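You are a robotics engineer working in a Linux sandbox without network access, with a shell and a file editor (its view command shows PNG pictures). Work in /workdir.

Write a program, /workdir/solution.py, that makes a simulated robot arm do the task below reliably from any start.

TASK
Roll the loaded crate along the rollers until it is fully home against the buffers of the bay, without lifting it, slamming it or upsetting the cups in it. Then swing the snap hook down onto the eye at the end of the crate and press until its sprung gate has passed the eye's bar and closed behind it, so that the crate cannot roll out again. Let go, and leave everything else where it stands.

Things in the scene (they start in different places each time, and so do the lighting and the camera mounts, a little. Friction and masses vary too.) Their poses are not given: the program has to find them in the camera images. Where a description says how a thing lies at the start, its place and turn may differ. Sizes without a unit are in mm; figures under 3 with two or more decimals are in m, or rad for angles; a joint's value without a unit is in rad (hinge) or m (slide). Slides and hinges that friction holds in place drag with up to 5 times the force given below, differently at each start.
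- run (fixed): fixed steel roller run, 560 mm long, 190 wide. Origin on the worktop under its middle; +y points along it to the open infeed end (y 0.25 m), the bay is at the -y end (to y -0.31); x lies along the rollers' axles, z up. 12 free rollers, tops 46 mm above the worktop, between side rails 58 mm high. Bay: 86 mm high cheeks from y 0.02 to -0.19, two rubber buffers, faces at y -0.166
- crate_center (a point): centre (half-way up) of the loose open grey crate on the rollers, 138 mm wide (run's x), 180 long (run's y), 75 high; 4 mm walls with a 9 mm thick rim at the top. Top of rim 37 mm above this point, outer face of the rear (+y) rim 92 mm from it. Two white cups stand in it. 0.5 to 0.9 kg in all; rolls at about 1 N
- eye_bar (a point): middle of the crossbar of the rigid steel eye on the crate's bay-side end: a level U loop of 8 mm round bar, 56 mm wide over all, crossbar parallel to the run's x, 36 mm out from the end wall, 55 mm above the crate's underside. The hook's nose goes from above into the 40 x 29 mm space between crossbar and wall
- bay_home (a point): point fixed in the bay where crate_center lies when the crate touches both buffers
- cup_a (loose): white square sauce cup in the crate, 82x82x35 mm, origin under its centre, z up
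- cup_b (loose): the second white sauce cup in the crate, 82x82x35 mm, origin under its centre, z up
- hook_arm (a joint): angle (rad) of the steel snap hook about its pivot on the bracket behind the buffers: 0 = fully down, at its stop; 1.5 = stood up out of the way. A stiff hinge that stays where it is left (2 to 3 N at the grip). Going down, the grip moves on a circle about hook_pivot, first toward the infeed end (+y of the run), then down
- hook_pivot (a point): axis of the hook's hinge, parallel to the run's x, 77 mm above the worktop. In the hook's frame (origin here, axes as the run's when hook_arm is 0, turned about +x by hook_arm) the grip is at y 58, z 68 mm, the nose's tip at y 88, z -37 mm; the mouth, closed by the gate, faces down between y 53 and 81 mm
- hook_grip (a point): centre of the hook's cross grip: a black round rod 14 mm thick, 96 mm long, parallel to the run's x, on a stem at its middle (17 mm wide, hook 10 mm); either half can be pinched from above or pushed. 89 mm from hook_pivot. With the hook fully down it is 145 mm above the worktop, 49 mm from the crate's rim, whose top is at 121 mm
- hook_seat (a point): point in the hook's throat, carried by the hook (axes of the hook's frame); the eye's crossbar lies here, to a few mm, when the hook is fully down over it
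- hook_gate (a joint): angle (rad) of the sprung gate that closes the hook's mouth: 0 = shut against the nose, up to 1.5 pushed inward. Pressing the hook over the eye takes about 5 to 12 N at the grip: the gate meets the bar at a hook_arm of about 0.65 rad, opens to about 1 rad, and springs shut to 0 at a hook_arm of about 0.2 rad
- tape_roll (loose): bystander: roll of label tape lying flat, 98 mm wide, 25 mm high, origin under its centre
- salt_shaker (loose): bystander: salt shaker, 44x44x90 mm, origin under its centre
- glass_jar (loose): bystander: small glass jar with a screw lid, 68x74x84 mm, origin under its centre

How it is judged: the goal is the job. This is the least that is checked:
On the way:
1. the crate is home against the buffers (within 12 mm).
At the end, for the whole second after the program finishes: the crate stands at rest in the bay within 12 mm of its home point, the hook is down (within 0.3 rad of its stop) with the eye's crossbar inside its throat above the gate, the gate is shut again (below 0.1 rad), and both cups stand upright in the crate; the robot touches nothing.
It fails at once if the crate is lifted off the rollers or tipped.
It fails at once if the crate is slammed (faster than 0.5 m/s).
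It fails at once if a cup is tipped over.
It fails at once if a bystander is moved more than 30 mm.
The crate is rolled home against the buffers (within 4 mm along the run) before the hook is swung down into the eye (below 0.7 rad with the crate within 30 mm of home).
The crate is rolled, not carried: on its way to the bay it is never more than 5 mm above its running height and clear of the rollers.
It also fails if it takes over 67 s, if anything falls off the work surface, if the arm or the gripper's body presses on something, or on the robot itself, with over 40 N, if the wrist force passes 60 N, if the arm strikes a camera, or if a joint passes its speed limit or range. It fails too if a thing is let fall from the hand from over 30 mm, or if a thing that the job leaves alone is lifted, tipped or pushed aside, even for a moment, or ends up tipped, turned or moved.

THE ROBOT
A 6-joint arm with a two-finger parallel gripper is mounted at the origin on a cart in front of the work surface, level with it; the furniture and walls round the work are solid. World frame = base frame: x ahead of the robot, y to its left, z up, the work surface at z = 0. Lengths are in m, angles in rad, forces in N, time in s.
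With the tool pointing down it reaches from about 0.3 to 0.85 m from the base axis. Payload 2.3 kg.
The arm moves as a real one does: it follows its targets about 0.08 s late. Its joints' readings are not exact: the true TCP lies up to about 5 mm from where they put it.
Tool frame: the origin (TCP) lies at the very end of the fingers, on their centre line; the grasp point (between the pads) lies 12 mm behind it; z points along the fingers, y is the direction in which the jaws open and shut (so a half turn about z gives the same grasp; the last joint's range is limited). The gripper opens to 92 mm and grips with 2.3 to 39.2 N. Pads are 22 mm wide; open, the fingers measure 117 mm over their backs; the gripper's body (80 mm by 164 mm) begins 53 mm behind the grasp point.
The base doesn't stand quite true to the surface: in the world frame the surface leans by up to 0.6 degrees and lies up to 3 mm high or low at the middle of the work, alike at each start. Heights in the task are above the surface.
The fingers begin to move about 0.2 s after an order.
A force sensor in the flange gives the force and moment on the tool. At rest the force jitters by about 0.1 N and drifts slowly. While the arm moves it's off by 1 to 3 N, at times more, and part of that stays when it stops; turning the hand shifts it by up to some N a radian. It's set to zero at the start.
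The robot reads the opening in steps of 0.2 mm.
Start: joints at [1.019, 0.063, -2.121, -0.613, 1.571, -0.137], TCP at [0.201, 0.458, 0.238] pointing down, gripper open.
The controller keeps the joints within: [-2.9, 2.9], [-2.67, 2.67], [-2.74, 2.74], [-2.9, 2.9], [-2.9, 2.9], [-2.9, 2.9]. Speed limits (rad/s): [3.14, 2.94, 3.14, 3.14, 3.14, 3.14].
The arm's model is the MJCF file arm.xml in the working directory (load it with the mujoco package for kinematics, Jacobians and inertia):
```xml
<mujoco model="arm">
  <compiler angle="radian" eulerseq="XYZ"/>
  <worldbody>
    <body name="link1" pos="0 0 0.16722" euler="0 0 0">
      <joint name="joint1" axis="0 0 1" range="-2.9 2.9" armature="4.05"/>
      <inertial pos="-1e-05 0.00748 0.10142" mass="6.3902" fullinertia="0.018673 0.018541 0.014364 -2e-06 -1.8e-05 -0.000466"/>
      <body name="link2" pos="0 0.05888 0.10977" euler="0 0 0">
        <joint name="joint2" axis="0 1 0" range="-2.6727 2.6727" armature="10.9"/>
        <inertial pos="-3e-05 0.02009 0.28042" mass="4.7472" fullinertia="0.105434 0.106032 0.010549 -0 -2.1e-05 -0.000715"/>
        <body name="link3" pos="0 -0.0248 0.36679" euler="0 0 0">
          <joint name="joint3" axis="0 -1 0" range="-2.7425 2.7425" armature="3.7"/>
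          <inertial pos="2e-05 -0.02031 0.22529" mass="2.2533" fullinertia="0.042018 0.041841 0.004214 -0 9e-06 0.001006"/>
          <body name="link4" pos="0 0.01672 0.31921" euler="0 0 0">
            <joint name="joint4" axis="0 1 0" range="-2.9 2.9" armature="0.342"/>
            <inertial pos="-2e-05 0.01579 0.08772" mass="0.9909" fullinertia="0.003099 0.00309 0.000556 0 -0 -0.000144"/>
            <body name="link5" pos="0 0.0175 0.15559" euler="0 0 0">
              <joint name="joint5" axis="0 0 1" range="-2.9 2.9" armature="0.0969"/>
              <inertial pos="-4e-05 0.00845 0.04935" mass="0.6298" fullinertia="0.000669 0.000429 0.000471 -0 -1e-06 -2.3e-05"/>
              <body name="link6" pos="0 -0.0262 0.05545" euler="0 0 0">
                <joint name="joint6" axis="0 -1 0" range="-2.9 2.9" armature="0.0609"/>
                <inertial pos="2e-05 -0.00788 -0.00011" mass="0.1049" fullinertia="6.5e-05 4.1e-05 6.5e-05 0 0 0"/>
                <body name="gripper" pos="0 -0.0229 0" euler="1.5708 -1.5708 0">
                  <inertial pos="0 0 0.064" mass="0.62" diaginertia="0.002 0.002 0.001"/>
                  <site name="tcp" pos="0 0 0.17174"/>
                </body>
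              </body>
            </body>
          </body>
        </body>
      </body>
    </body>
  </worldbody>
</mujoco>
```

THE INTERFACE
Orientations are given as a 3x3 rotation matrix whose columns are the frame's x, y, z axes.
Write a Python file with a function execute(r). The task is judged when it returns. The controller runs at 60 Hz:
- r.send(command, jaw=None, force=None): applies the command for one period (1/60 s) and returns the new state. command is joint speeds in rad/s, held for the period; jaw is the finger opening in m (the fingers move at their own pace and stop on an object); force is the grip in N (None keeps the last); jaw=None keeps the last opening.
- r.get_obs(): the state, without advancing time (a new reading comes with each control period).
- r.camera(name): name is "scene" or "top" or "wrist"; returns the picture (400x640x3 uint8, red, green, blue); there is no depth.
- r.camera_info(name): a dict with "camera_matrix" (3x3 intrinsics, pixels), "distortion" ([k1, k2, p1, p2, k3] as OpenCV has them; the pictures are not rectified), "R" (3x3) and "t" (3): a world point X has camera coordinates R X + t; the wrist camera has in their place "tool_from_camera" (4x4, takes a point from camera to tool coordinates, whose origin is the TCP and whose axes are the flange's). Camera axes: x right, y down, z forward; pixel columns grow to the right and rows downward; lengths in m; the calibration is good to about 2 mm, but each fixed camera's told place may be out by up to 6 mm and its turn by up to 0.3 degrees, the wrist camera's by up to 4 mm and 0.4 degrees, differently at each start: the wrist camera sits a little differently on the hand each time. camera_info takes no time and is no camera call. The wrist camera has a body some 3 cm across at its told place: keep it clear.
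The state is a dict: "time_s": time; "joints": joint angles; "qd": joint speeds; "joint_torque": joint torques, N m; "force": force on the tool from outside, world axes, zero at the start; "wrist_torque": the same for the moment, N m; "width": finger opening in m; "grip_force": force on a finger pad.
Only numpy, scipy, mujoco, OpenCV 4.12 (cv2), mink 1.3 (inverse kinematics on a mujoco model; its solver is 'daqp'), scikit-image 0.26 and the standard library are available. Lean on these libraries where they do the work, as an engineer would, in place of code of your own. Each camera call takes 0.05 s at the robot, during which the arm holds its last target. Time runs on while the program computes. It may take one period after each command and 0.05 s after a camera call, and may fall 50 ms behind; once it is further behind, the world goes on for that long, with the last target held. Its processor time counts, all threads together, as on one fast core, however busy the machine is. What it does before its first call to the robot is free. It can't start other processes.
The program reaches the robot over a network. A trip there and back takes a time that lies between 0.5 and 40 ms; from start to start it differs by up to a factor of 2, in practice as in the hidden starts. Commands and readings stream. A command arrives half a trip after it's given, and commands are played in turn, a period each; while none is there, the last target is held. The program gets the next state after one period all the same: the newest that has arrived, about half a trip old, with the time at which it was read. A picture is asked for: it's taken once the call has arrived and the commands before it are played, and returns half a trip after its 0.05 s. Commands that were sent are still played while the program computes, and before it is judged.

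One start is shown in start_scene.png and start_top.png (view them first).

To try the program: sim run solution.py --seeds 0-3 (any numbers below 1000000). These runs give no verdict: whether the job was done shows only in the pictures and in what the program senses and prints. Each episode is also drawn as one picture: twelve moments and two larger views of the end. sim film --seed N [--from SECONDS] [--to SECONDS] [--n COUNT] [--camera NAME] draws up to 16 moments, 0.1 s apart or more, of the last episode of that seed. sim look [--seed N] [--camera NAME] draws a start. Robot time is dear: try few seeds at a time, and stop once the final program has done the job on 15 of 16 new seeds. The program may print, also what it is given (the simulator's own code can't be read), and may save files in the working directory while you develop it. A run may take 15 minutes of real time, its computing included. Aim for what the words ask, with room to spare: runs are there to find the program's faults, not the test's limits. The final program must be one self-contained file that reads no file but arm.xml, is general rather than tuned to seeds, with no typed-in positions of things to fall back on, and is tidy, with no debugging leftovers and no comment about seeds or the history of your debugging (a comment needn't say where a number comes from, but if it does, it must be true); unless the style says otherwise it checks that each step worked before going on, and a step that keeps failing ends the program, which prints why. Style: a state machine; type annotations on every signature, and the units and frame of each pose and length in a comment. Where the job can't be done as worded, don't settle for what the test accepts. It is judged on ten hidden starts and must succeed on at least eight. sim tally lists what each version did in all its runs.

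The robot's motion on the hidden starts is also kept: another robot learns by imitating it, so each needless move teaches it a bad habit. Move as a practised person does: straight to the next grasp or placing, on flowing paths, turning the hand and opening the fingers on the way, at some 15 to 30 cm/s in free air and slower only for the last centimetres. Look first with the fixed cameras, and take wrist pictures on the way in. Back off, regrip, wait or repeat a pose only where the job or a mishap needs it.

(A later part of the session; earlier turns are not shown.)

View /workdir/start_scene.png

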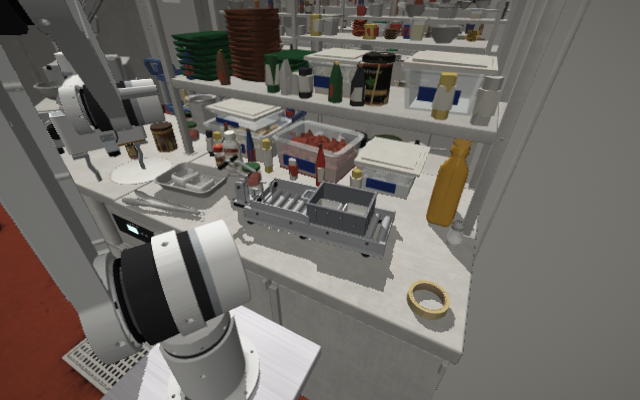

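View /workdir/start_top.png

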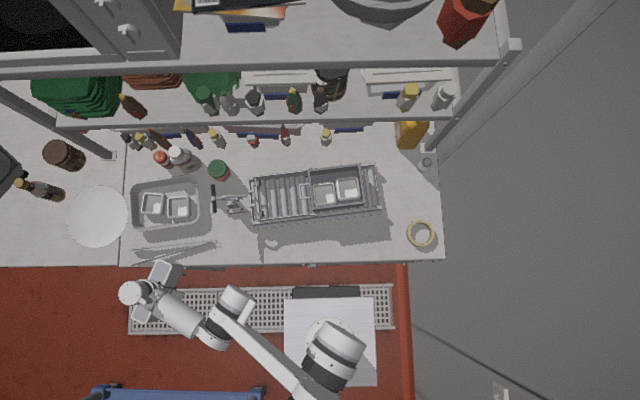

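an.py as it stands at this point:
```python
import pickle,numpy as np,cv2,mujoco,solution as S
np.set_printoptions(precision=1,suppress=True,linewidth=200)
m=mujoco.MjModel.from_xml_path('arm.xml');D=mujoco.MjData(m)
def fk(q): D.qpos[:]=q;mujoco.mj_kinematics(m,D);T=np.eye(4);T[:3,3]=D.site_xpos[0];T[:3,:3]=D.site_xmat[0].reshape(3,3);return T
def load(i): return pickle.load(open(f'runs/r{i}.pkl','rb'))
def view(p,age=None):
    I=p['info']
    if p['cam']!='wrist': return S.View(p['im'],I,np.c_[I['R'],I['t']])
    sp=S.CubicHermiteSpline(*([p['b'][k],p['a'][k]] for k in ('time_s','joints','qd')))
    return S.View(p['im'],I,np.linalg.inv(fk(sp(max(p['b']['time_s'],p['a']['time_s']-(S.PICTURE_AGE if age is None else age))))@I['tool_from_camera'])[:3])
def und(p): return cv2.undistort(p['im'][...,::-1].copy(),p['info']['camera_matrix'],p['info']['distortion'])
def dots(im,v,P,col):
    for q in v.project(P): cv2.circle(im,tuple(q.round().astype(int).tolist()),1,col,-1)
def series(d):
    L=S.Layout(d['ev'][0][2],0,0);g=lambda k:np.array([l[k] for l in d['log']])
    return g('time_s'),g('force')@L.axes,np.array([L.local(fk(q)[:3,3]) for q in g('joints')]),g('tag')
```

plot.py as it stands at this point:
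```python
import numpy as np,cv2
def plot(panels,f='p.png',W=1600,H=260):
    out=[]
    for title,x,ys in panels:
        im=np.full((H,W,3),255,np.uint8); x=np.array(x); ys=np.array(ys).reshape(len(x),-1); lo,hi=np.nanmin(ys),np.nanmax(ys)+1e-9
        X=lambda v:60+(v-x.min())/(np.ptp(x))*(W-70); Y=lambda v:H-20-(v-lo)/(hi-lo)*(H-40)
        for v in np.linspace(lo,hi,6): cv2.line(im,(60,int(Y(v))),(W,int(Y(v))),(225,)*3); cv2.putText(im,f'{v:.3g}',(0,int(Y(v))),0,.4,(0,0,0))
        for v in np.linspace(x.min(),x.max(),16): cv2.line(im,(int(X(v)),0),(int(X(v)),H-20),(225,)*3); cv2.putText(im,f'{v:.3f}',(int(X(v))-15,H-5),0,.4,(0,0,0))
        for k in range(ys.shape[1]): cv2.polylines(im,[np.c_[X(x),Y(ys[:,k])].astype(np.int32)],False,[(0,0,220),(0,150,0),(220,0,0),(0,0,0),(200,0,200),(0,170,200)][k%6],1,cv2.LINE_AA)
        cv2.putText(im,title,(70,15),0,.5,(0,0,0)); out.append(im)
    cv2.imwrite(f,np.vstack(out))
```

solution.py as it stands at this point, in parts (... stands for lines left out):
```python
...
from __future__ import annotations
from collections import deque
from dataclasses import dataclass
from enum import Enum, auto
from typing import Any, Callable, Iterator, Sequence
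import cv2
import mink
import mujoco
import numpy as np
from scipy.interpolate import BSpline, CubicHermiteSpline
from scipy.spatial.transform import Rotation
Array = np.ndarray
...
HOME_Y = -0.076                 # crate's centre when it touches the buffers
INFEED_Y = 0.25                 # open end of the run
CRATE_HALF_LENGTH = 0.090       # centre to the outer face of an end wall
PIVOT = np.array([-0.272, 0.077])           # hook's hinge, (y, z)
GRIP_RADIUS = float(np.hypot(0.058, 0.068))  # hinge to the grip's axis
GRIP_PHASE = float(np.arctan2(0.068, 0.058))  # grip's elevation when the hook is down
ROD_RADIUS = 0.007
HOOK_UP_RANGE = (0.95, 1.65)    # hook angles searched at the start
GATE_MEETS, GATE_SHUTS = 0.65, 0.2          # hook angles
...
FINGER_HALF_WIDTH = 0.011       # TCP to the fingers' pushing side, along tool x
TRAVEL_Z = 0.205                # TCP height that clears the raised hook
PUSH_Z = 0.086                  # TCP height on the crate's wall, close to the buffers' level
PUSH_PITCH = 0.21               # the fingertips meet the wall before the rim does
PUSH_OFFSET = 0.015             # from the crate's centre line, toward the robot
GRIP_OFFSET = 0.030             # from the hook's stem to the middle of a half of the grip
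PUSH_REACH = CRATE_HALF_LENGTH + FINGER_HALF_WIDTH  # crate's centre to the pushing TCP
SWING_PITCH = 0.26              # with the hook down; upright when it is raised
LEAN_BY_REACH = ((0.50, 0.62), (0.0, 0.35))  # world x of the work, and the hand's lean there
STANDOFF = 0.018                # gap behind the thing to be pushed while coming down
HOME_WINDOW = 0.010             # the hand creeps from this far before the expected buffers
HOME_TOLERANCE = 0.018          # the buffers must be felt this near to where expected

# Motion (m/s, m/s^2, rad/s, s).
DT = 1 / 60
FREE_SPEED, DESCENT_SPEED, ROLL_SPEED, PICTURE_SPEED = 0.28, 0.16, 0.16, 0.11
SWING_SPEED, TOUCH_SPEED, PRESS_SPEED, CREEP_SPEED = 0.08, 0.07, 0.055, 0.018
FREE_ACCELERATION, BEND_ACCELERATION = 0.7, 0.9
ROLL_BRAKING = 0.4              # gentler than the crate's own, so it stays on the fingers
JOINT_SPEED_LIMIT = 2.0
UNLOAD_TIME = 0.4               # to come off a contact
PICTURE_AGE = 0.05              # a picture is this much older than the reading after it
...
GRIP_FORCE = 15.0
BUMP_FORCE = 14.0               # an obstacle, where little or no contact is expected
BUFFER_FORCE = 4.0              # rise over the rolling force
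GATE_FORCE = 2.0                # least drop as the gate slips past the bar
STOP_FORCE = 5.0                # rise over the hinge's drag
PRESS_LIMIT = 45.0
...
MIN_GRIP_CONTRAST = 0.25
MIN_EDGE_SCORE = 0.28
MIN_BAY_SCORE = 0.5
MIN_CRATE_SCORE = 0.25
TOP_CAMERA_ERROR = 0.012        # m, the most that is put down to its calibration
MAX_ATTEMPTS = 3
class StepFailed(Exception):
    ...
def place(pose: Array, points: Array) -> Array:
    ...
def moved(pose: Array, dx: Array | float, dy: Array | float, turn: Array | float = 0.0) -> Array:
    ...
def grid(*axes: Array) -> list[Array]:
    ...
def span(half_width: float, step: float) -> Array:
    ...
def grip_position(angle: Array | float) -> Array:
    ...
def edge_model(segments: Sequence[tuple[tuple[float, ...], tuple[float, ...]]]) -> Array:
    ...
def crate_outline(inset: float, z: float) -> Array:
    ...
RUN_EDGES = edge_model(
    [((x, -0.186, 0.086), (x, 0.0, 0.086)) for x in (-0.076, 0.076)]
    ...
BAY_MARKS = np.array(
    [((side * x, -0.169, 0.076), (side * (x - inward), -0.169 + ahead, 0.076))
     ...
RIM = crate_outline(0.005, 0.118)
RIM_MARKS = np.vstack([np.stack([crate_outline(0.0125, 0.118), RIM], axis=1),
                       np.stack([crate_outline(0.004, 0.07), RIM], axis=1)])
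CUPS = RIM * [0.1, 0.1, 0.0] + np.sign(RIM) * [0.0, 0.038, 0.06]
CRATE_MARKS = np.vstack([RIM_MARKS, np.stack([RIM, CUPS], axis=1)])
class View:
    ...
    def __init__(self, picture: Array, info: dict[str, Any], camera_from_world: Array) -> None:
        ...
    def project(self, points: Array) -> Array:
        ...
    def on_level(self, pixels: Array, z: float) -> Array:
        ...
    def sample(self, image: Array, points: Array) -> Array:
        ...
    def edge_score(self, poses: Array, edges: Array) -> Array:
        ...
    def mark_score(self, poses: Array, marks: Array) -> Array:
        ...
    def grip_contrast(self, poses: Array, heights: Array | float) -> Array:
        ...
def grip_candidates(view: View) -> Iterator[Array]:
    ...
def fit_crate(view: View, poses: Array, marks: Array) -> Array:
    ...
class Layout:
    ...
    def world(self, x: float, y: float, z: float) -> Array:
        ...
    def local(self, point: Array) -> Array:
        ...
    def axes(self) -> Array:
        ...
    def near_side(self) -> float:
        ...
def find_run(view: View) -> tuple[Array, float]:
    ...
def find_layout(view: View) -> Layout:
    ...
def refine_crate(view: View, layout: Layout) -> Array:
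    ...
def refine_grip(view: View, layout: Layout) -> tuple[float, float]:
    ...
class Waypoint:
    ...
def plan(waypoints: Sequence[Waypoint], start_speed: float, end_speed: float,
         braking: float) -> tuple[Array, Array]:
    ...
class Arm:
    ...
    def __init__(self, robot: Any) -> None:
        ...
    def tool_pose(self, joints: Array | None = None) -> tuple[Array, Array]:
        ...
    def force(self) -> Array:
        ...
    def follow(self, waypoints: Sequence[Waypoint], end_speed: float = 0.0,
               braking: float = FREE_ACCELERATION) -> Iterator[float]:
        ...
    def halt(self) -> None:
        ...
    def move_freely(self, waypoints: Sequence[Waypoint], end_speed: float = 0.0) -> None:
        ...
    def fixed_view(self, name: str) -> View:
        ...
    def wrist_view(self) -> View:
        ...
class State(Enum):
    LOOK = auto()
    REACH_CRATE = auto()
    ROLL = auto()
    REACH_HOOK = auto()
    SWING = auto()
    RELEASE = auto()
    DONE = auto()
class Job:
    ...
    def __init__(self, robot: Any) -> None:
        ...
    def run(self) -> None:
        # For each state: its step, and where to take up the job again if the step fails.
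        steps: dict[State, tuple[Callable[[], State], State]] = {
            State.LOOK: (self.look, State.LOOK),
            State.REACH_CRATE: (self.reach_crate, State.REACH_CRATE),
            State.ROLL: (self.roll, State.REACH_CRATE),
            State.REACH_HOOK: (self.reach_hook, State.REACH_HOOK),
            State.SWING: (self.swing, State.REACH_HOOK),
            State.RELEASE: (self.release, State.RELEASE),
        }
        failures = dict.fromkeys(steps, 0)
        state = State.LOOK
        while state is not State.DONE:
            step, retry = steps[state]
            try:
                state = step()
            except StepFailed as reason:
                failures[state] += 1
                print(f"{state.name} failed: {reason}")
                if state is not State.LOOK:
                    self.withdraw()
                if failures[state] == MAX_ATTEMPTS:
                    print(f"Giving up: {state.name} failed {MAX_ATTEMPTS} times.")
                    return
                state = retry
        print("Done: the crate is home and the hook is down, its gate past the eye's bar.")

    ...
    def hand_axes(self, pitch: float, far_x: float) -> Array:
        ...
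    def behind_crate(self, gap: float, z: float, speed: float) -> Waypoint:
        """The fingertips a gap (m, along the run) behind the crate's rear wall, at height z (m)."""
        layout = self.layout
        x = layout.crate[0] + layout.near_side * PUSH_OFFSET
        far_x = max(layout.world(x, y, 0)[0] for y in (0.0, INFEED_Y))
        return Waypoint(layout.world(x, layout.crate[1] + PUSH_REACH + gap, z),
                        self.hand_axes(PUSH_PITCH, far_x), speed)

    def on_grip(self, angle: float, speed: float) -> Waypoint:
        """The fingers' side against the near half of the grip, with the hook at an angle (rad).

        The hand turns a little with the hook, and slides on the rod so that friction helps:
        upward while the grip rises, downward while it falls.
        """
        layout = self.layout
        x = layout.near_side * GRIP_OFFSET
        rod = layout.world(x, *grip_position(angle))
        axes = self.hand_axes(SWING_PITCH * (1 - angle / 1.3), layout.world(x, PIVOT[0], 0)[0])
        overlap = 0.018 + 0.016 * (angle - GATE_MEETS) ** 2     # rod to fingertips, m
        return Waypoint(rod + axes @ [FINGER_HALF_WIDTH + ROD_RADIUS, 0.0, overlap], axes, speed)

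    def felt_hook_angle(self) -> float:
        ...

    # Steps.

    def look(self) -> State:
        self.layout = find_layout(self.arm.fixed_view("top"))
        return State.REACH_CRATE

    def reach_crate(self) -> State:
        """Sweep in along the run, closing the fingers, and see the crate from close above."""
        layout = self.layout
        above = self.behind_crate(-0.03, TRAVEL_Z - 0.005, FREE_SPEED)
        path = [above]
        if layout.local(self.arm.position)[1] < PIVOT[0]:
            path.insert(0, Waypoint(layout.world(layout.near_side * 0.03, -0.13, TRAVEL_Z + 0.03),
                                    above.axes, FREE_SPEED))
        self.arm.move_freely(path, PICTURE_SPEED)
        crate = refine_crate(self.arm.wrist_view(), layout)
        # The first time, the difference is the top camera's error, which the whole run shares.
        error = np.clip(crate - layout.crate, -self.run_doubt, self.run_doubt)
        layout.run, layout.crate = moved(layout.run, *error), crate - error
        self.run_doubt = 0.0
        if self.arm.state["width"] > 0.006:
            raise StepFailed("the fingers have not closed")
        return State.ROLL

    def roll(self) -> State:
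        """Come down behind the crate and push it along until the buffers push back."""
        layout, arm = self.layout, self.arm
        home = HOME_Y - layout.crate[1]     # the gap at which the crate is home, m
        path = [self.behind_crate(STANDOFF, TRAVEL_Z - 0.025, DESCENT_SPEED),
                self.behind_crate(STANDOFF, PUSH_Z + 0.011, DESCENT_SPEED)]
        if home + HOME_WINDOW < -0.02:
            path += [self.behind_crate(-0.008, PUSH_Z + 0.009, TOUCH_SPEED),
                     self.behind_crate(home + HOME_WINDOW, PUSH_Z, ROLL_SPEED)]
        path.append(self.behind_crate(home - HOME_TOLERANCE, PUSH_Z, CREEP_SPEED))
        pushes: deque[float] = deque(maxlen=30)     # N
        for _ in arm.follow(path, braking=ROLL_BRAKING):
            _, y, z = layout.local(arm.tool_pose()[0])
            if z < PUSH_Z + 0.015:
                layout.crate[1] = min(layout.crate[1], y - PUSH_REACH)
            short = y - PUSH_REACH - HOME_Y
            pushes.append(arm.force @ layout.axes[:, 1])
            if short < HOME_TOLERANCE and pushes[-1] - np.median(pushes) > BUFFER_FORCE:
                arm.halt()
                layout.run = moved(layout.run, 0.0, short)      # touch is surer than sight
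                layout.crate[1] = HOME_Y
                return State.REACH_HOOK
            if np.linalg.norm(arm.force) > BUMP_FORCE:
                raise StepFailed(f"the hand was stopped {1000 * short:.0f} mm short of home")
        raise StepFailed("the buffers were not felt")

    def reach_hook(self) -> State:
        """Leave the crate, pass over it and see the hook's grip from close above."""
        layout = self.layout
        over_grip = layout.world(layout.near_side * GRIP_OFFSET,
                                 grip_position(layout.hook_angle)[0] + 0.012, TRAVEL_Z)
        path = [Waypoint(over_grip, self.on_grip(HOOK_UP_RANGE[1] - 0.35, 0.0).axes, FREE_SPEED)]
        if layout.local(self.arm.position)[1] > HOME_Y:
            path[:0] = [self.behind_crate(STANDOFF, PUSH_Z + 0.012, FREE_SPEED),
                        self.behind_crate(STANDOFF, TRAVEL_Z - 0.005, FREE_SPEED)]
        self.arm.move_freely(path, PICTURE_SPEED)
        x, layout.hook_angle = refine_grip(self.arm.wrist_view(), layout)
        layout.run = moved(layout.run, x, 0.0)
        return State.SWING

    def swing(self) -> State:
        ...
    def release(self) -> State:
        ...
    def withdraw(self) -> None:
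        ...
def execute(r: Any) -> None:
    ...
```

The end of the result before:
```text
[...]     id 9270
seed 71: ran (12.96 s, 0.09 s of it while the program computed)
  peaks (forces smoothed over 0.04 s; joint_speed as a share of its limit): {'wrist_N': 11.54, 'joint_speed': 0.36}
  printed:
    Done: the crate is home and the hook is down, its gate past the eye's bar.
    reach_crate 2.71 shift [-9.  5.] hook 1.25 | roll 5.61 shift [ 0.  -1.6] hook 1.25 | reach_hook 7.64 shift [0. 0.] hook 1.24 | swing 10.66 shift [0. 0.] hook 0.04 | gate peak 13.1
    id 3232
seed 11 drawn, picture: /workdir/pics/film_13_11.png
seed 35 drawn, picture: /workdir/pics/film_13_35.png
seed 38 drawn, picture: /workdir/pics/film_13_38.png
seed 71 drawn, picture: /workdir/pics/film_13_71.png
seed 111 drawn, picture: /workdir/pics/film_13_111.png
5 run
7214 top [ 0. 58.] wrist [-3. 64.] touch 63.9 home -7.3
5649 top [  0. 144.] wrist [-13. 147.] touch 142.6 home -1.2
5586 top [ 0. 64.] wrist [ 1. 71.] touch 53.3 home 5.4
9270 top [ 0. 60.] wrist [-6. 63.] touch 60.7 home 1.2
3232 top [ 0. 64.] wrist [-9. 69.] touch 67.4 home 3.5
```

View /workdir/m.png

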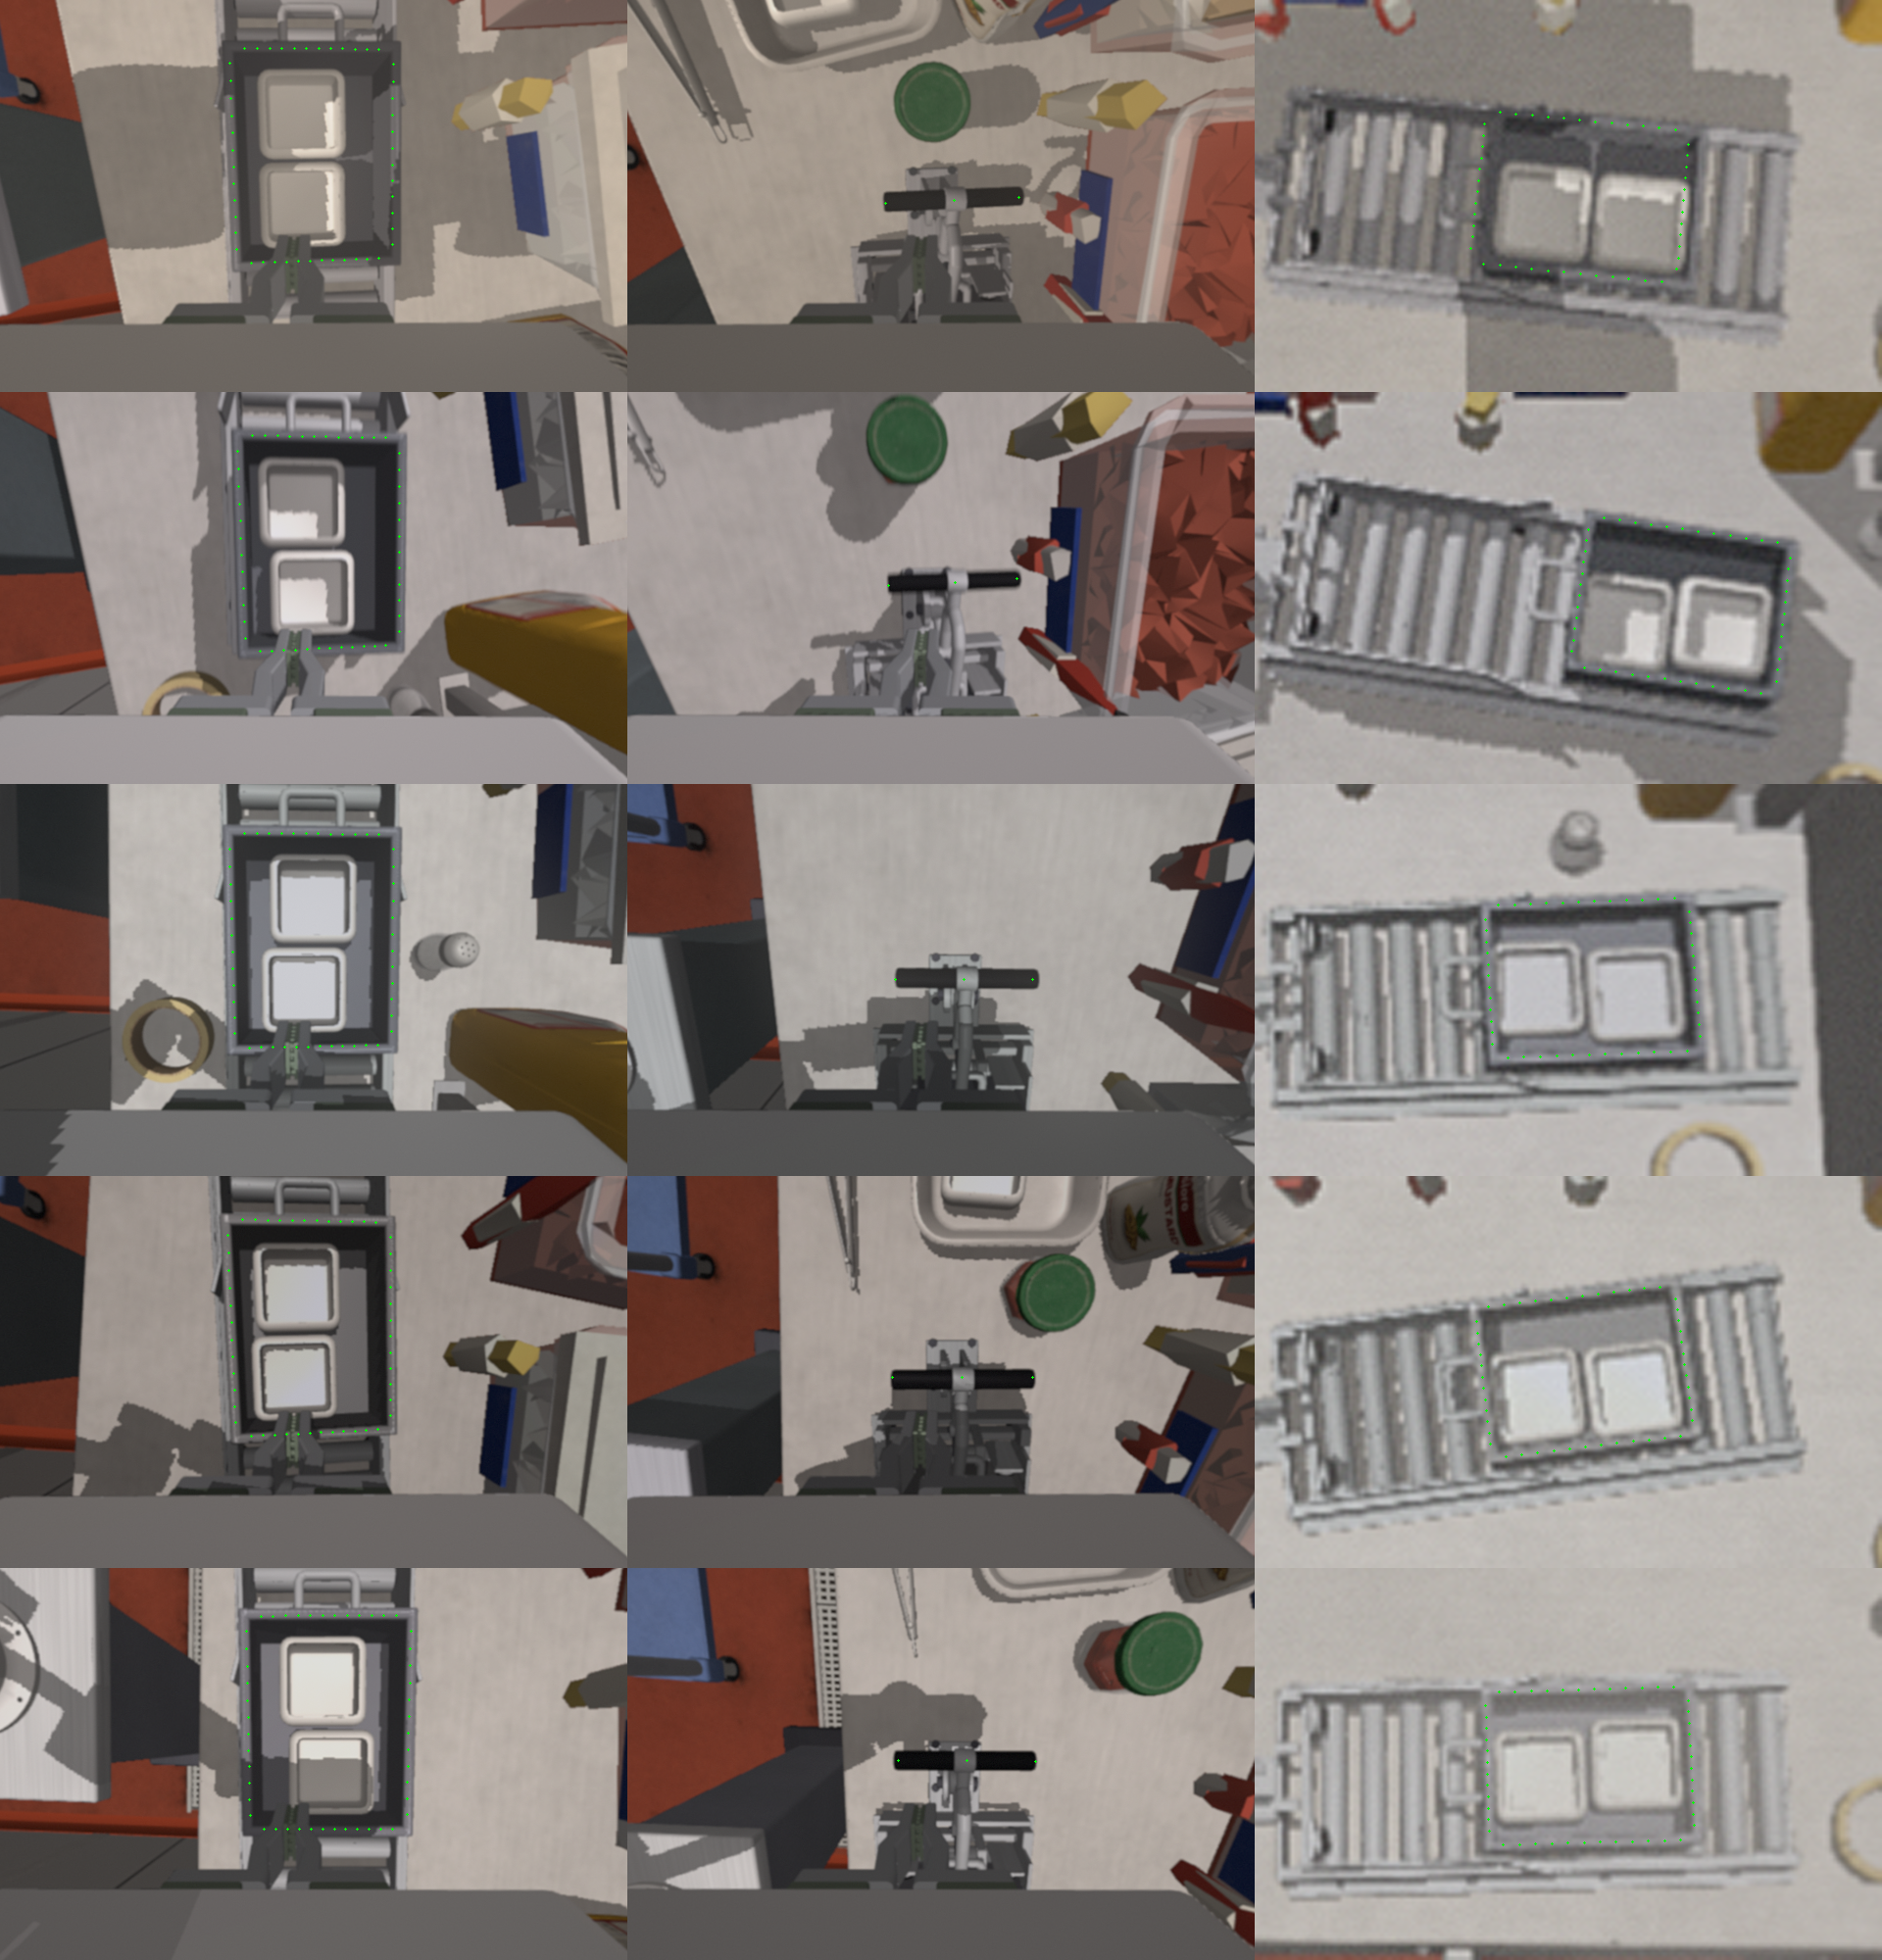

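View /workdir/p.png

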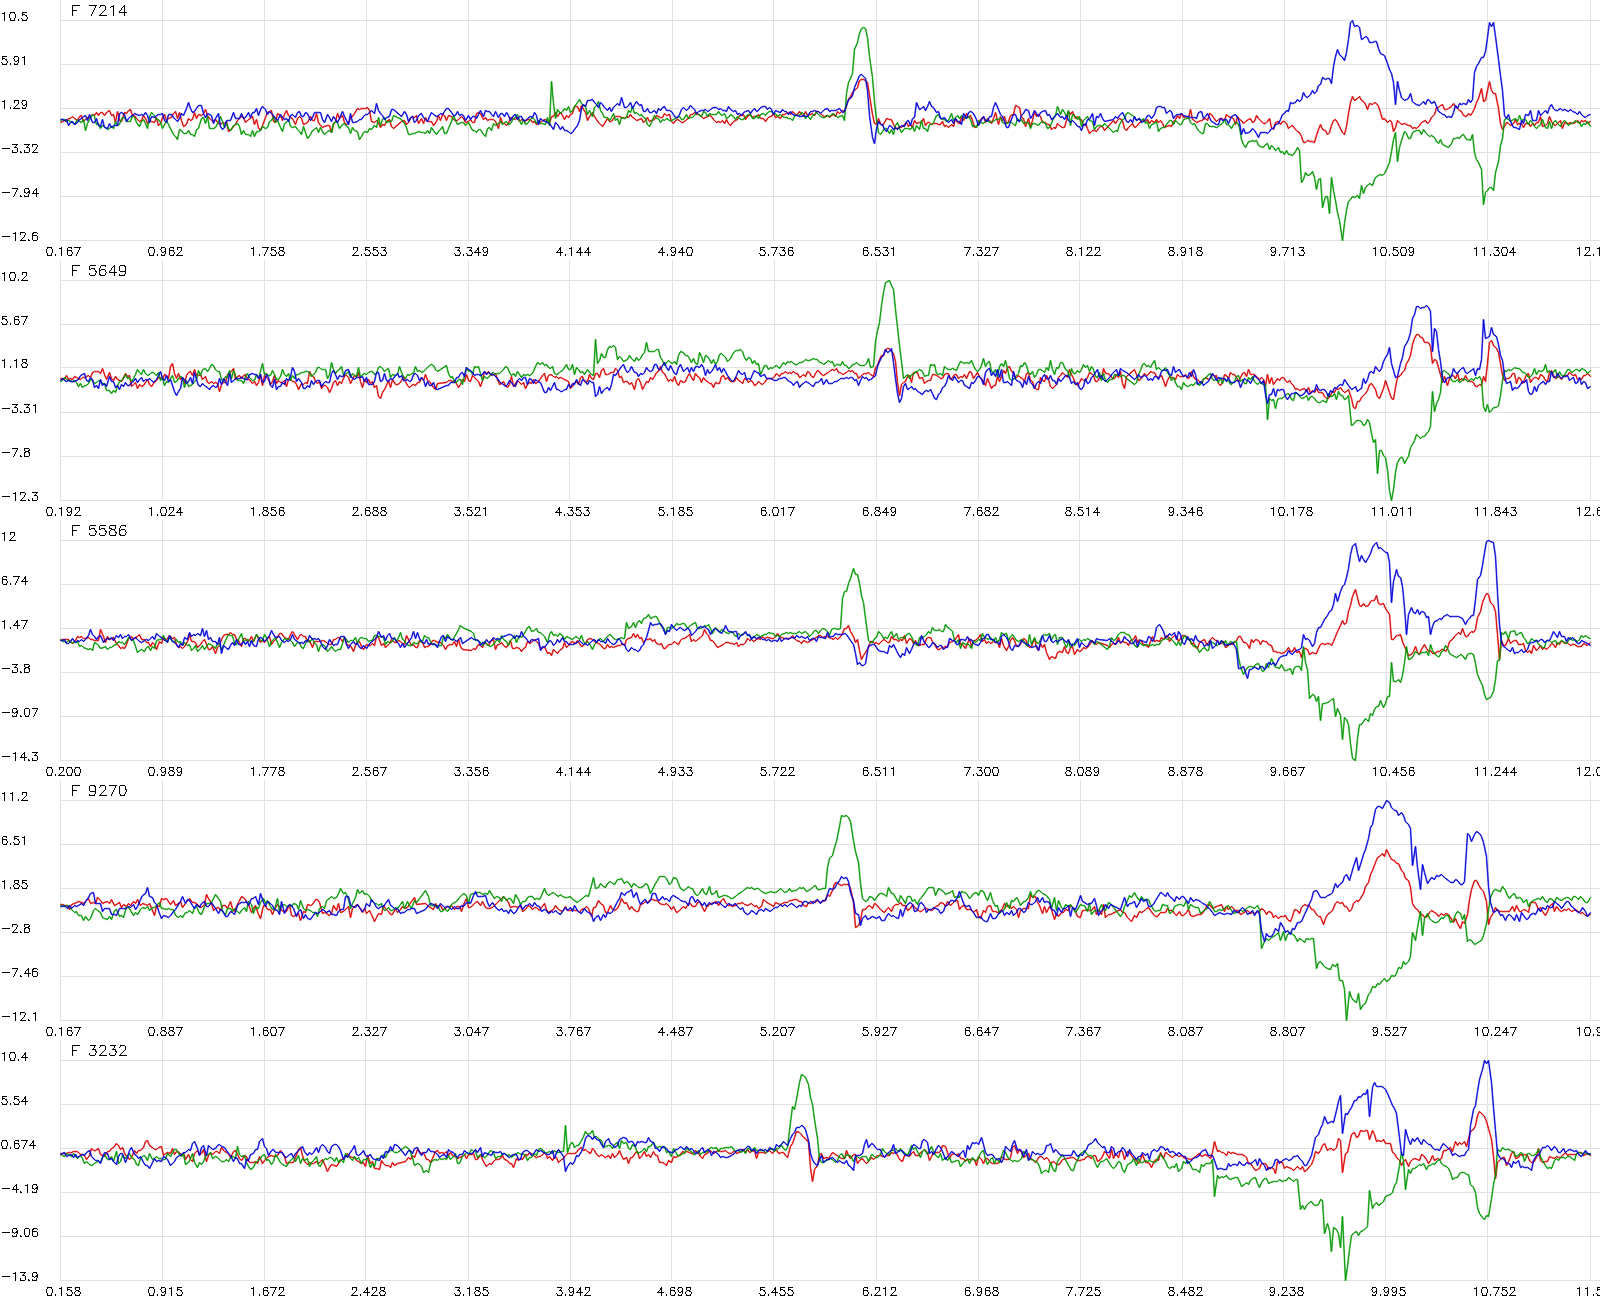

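```bash
cd /workdir; python - <<'E'
s=open('solution.py').read()
def rep(a,b):
    global s
    assert s.count(a)==1,a
    s=s.replace(a,b)
rep('''HOME_WINDOW = 0.010             # the hand creeps from this far before the expected buffers
HOME_TOLERANCE = 0.018          # the buffers must be felt this near to where expected''',
'''HOME_CREEP = 0.009              # the hand creeps from this far before the expected buffers
HOME_EARLY, HOME_LATE = 0.018, 0.028  # the buffers must be felt within this of where expected''')
rep('home + HOME_WINDOW < -0.02','home + HOME_CREEP < -0.02'); rep('home + HOME_WINDOW, PUSH_Z','home + HOME_CREEP, PUSH_Z')
rep('home - HOME_TOLERANCE','home - HOME_LATE'); rep('short < HOME_TOLERANCE','short < HOME_EARLY')
rep('''        if layout.local(self.arm.position)[1] < PIVOT[0]:
            path.insert(0, Waypoint(layout.world(layout.near_side * 0.03, -0.13, TRAVEL_Z + 0.03),
                                    above.axes, FREE_SPEED))''','''        if np.linalg.norm(above.position - self.arm.position) > 0.3:   # curve in over the bay
            path.insert(0, Waypoint(layout.world(0.0, -0.15, TRAVEL_Z + 0.03), above.axes, FREE_SPEED))''')
rep('''        over_grip = layout.world(layout.near_side * GRIP_OFFSET,
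                                 grip_position(layout.hook_angle)[0] + 0.012, TRAVEL_Z)
        path = [Waypoint(over_grip, self.on_grip(HOOK_UP_RANGE[1] - 0.35, 0.0).axes, FREE_SPEED)]
        if layout.local(self.arm.position)[1] > HOME_Y:
            path[:0] = [self.behind_crate(STANDOFF, PUSH_Z + 0.012, FREE_SPEED),
                        self.behind_crate(STANDOFF, TRAVEL_Z - 0.005, FREE_SPEED)]''','''        y = grip_position(max(layout.hook_angle, GATE_SHUTS))[0] + 0.012
        path = [Waypoint(layout.world(layout.near_side * GRIP_OFFSET, y, TRAVEL_Z),
                         self.hook_axes(0.0), FREE_SPEED)]
        if layout.local(self.arm.position)[1] > HOME_Y:
            # Come level off the wall before rising, so as not to drag the crate upward.
            path[:0] = [self.behind_crate(0.008, PUSH_Z, FREE_SPEED),
                        self.behind_crate(STANDOFF, PUSH_Z + 0.008, FREE_SPEED),
                        self.behind_crate(STANDOFF, TRAVEL_Z - 0.015, FREE_SPEED)]''')
rep('''    def on_grip(self''','''    def hook_axes(self, pitch: float) -> Array:
        """Tool axes (world) for work at the hook, at a pitch (rad)."""
        layout = self.layout
        return self.hand_axes(pitch, layout.world(layout.near_side * GRIP_OFFSET, PIVOT[0], 0)[0])

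    def on_grip(self''')
rep('''        layout = self.layout
        x = layout.near_side * GRIP_OFFSET
        rod = layout.world(x, *grip_position(angle))
        axes = self.hand_axes(SWING_PITCH * (1 - angle / 1.3), layout.world(x, PIVOT[0], 0)[0])''','''        rod = self.layout.world(self.layout.near_side * GRIP_OFFSET, *grip_position(angle))
        axes = self.hook_axes(SWING_PITCH * (1 - angle / np.mean(HOOK_UP_RANGE)))''')
open('solution.py','w').write(s)
E
python dry.py
cat > t11.py <<'E'
from an import *; import sys; from plot import plot
ims=[];P=[]
for i in sys.argv[1:]:
    d=load(i);a,b=[x for x in d['pics'] if x['cam']=='wrist'][:2];L=S.Layout(*b['L']);v=view(b)
    xs,an=S.grid(S.span(.021,.0015),np.arange(-.1,1.65,.02));y,z=S.grip_position(an).T;c=v.grip_contrast(S.moved(L.run,xs,y),z);k=c.argmax()
    La=S.Layout(*a['L']);va=view(a);g=S.grid(S.span(.022,.002),S.span(.04,.002));sc=va.mark_score(S.moved(S.moved(La.run,*La.crate),*g),S.CRATE_MARKS);j=sc.argmax()
    L0=S.Layout(*d['ev'][0][2:]);tp,scn,wr=d['pics'][-3:];vt=view(tp);g2=S.grid(S.span(.006,.001),S.HOME_Y+S.span(.02,.0005));e=vt.mark_score(S.moved(L0.run,*g2),S.CRATE_MARKS)
    t,F,p,tag=series(d);kk=np.nonzero(tag=='reach_hook')[0][:20];Ff=np.convolve(F[:,2],np.ones(3)/3,'same')
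    err=np.array([np.linalg.norm(l['cmd']-fk(m_['joints'])[:3,3]) for l,m_ in zip(d['log'],d['log'][4:])]);free=np.isin(tag[:-4],['reach_crate','reach_hook','roll'])
    print(i,f'grip {c[k]:.2f} next {c[np.abs(an-an[k])>.15].max():.2f} | crate {sc[j]:.2f} next {sc[np.abs(g[1]-g[1][j])>.007].max():.2f} | end crate {(g2[1][e.argmax()]-S.HOME_Y)*1e3:.1f} ({e.max():.2f}) | leave Fz {Ff[kk].min():.1f} | peak home {F[kk,1].max():.1f} | lag err {err[free].max()*1e3:.1f} | Fend {np.linalg.norm(F[-1]):.1f}')
    Le=S.Layout(*d['ev'][-1][2:]);vs=view(scn);q=vs.project(Le.world(0,-.13,.1)).astype(int);big=cv2.resize(und(scn)[q[1]-40:q[1]+40,q[0]-60:q[0]+60],None,fx=4,fy=4,interpolation=cv2.INTER_CUBIC)
    y,z=S.grip_position(0.)
    for u in vs.project(S.place(Le.run,np.array([(k,y,z) for k in (-.048,.048)]))): cv2.circle(big,tuple(((u-q+[60.5,40.5])*4).astype(int).tolist()),2,(0,255,0),-1)
    ims.append(big);P.append(('speed',t[1:],np.linalg.norm(np.diff(p,axis=0),axis=1)/np.maximum(np.diff(t),1e-3)))
while len(ims)%4: ims.append(ims[0]*0)
cv2.imwrite('m.png',np.vstack([np.hstack(ims[i:i+4]) for i in range(0,len(ims),4)]));plot(P[:3])
E
python t11.py 0 1 2 7214 5649 5586 9270 3232
```

View /workdir/m.png

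View /workdir/p.png

View /workdir/pics/film_13_71.png

```text
q1..6 vmax bodyx bodyz j4r j4z tcp(3) bodyy- bodyy+ bodyx@bottle
[-0.819 -0.255 -2.572 -1.473  1.437 -2.409  0.01   0.293  0.126  0.171  0.273  0.202 -0.332  0.086 -0.404 -0.303  0.   ]
[ 1.018  0.748 -1.551 -0.466  1.845 -0.138  1.124  0.66   0.303  0.48   0.459  0.586  0.475  0.238  0.434  0.527  0.634]
[10.867 11.767 12.683]
0 grip 1.13 next 0.39 | crate 0.79 next 0.55 | end crate 1.0 (0.63) | leave Fz -3.4 | peak home 7.2 | lag err 6.6 | Fend 2.0
1 grip 1.41 next 0.44 | crate 0.76 next 0.62 | end crate 3.0 (0.61) | leave Fz -1.4 | peak home 9.0 | lag err 7.3 | Fend 0.7
2 grip 1.78 next 0.22 | crate 0.91 next 0.58 | end crate 1.0 (0.58) | leave Fz -1.8 | peak home 9.6 | lag err 7.2 | Fend 0.2
7214 grip 0.95 next 0.33 | crate 0.60 next 0.47 | end crate 0.5 (0.48) | leave Fz -1.7 | peak home 9.7 | lag err 7.0 | Fend 0.8
5649 grip 1.64 next 0.24 | crate 0.84 next 0.57 | end crate 3.5 (0.62) | leave Fz -1.9 | peak home 10.2 | lag err 7.1 | Fend 1.2
5586 grip 1.15 next 0.37 | crate 0.88 next 0.63 | end crate 2.5 (0.59) | leave Fz -2.9 | peak home 8.6 | lag err 6.2 | Fend 0.8
9270 grip 1.58 next 0.36 | crate 0.92 next 0.58 | end crate 0.5 (0.44) | leave Fz -1.5 | peak home 9.5 | lag err 7.5 | Fend 1.5
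3232 grip 1.98 next 0.53 | crate 0.84 next 0.66 | end crate 2.0 (0.49) | leave Fz -1.0 | peak home 8.8 | lag err 8.1 | Fend 0.2
```

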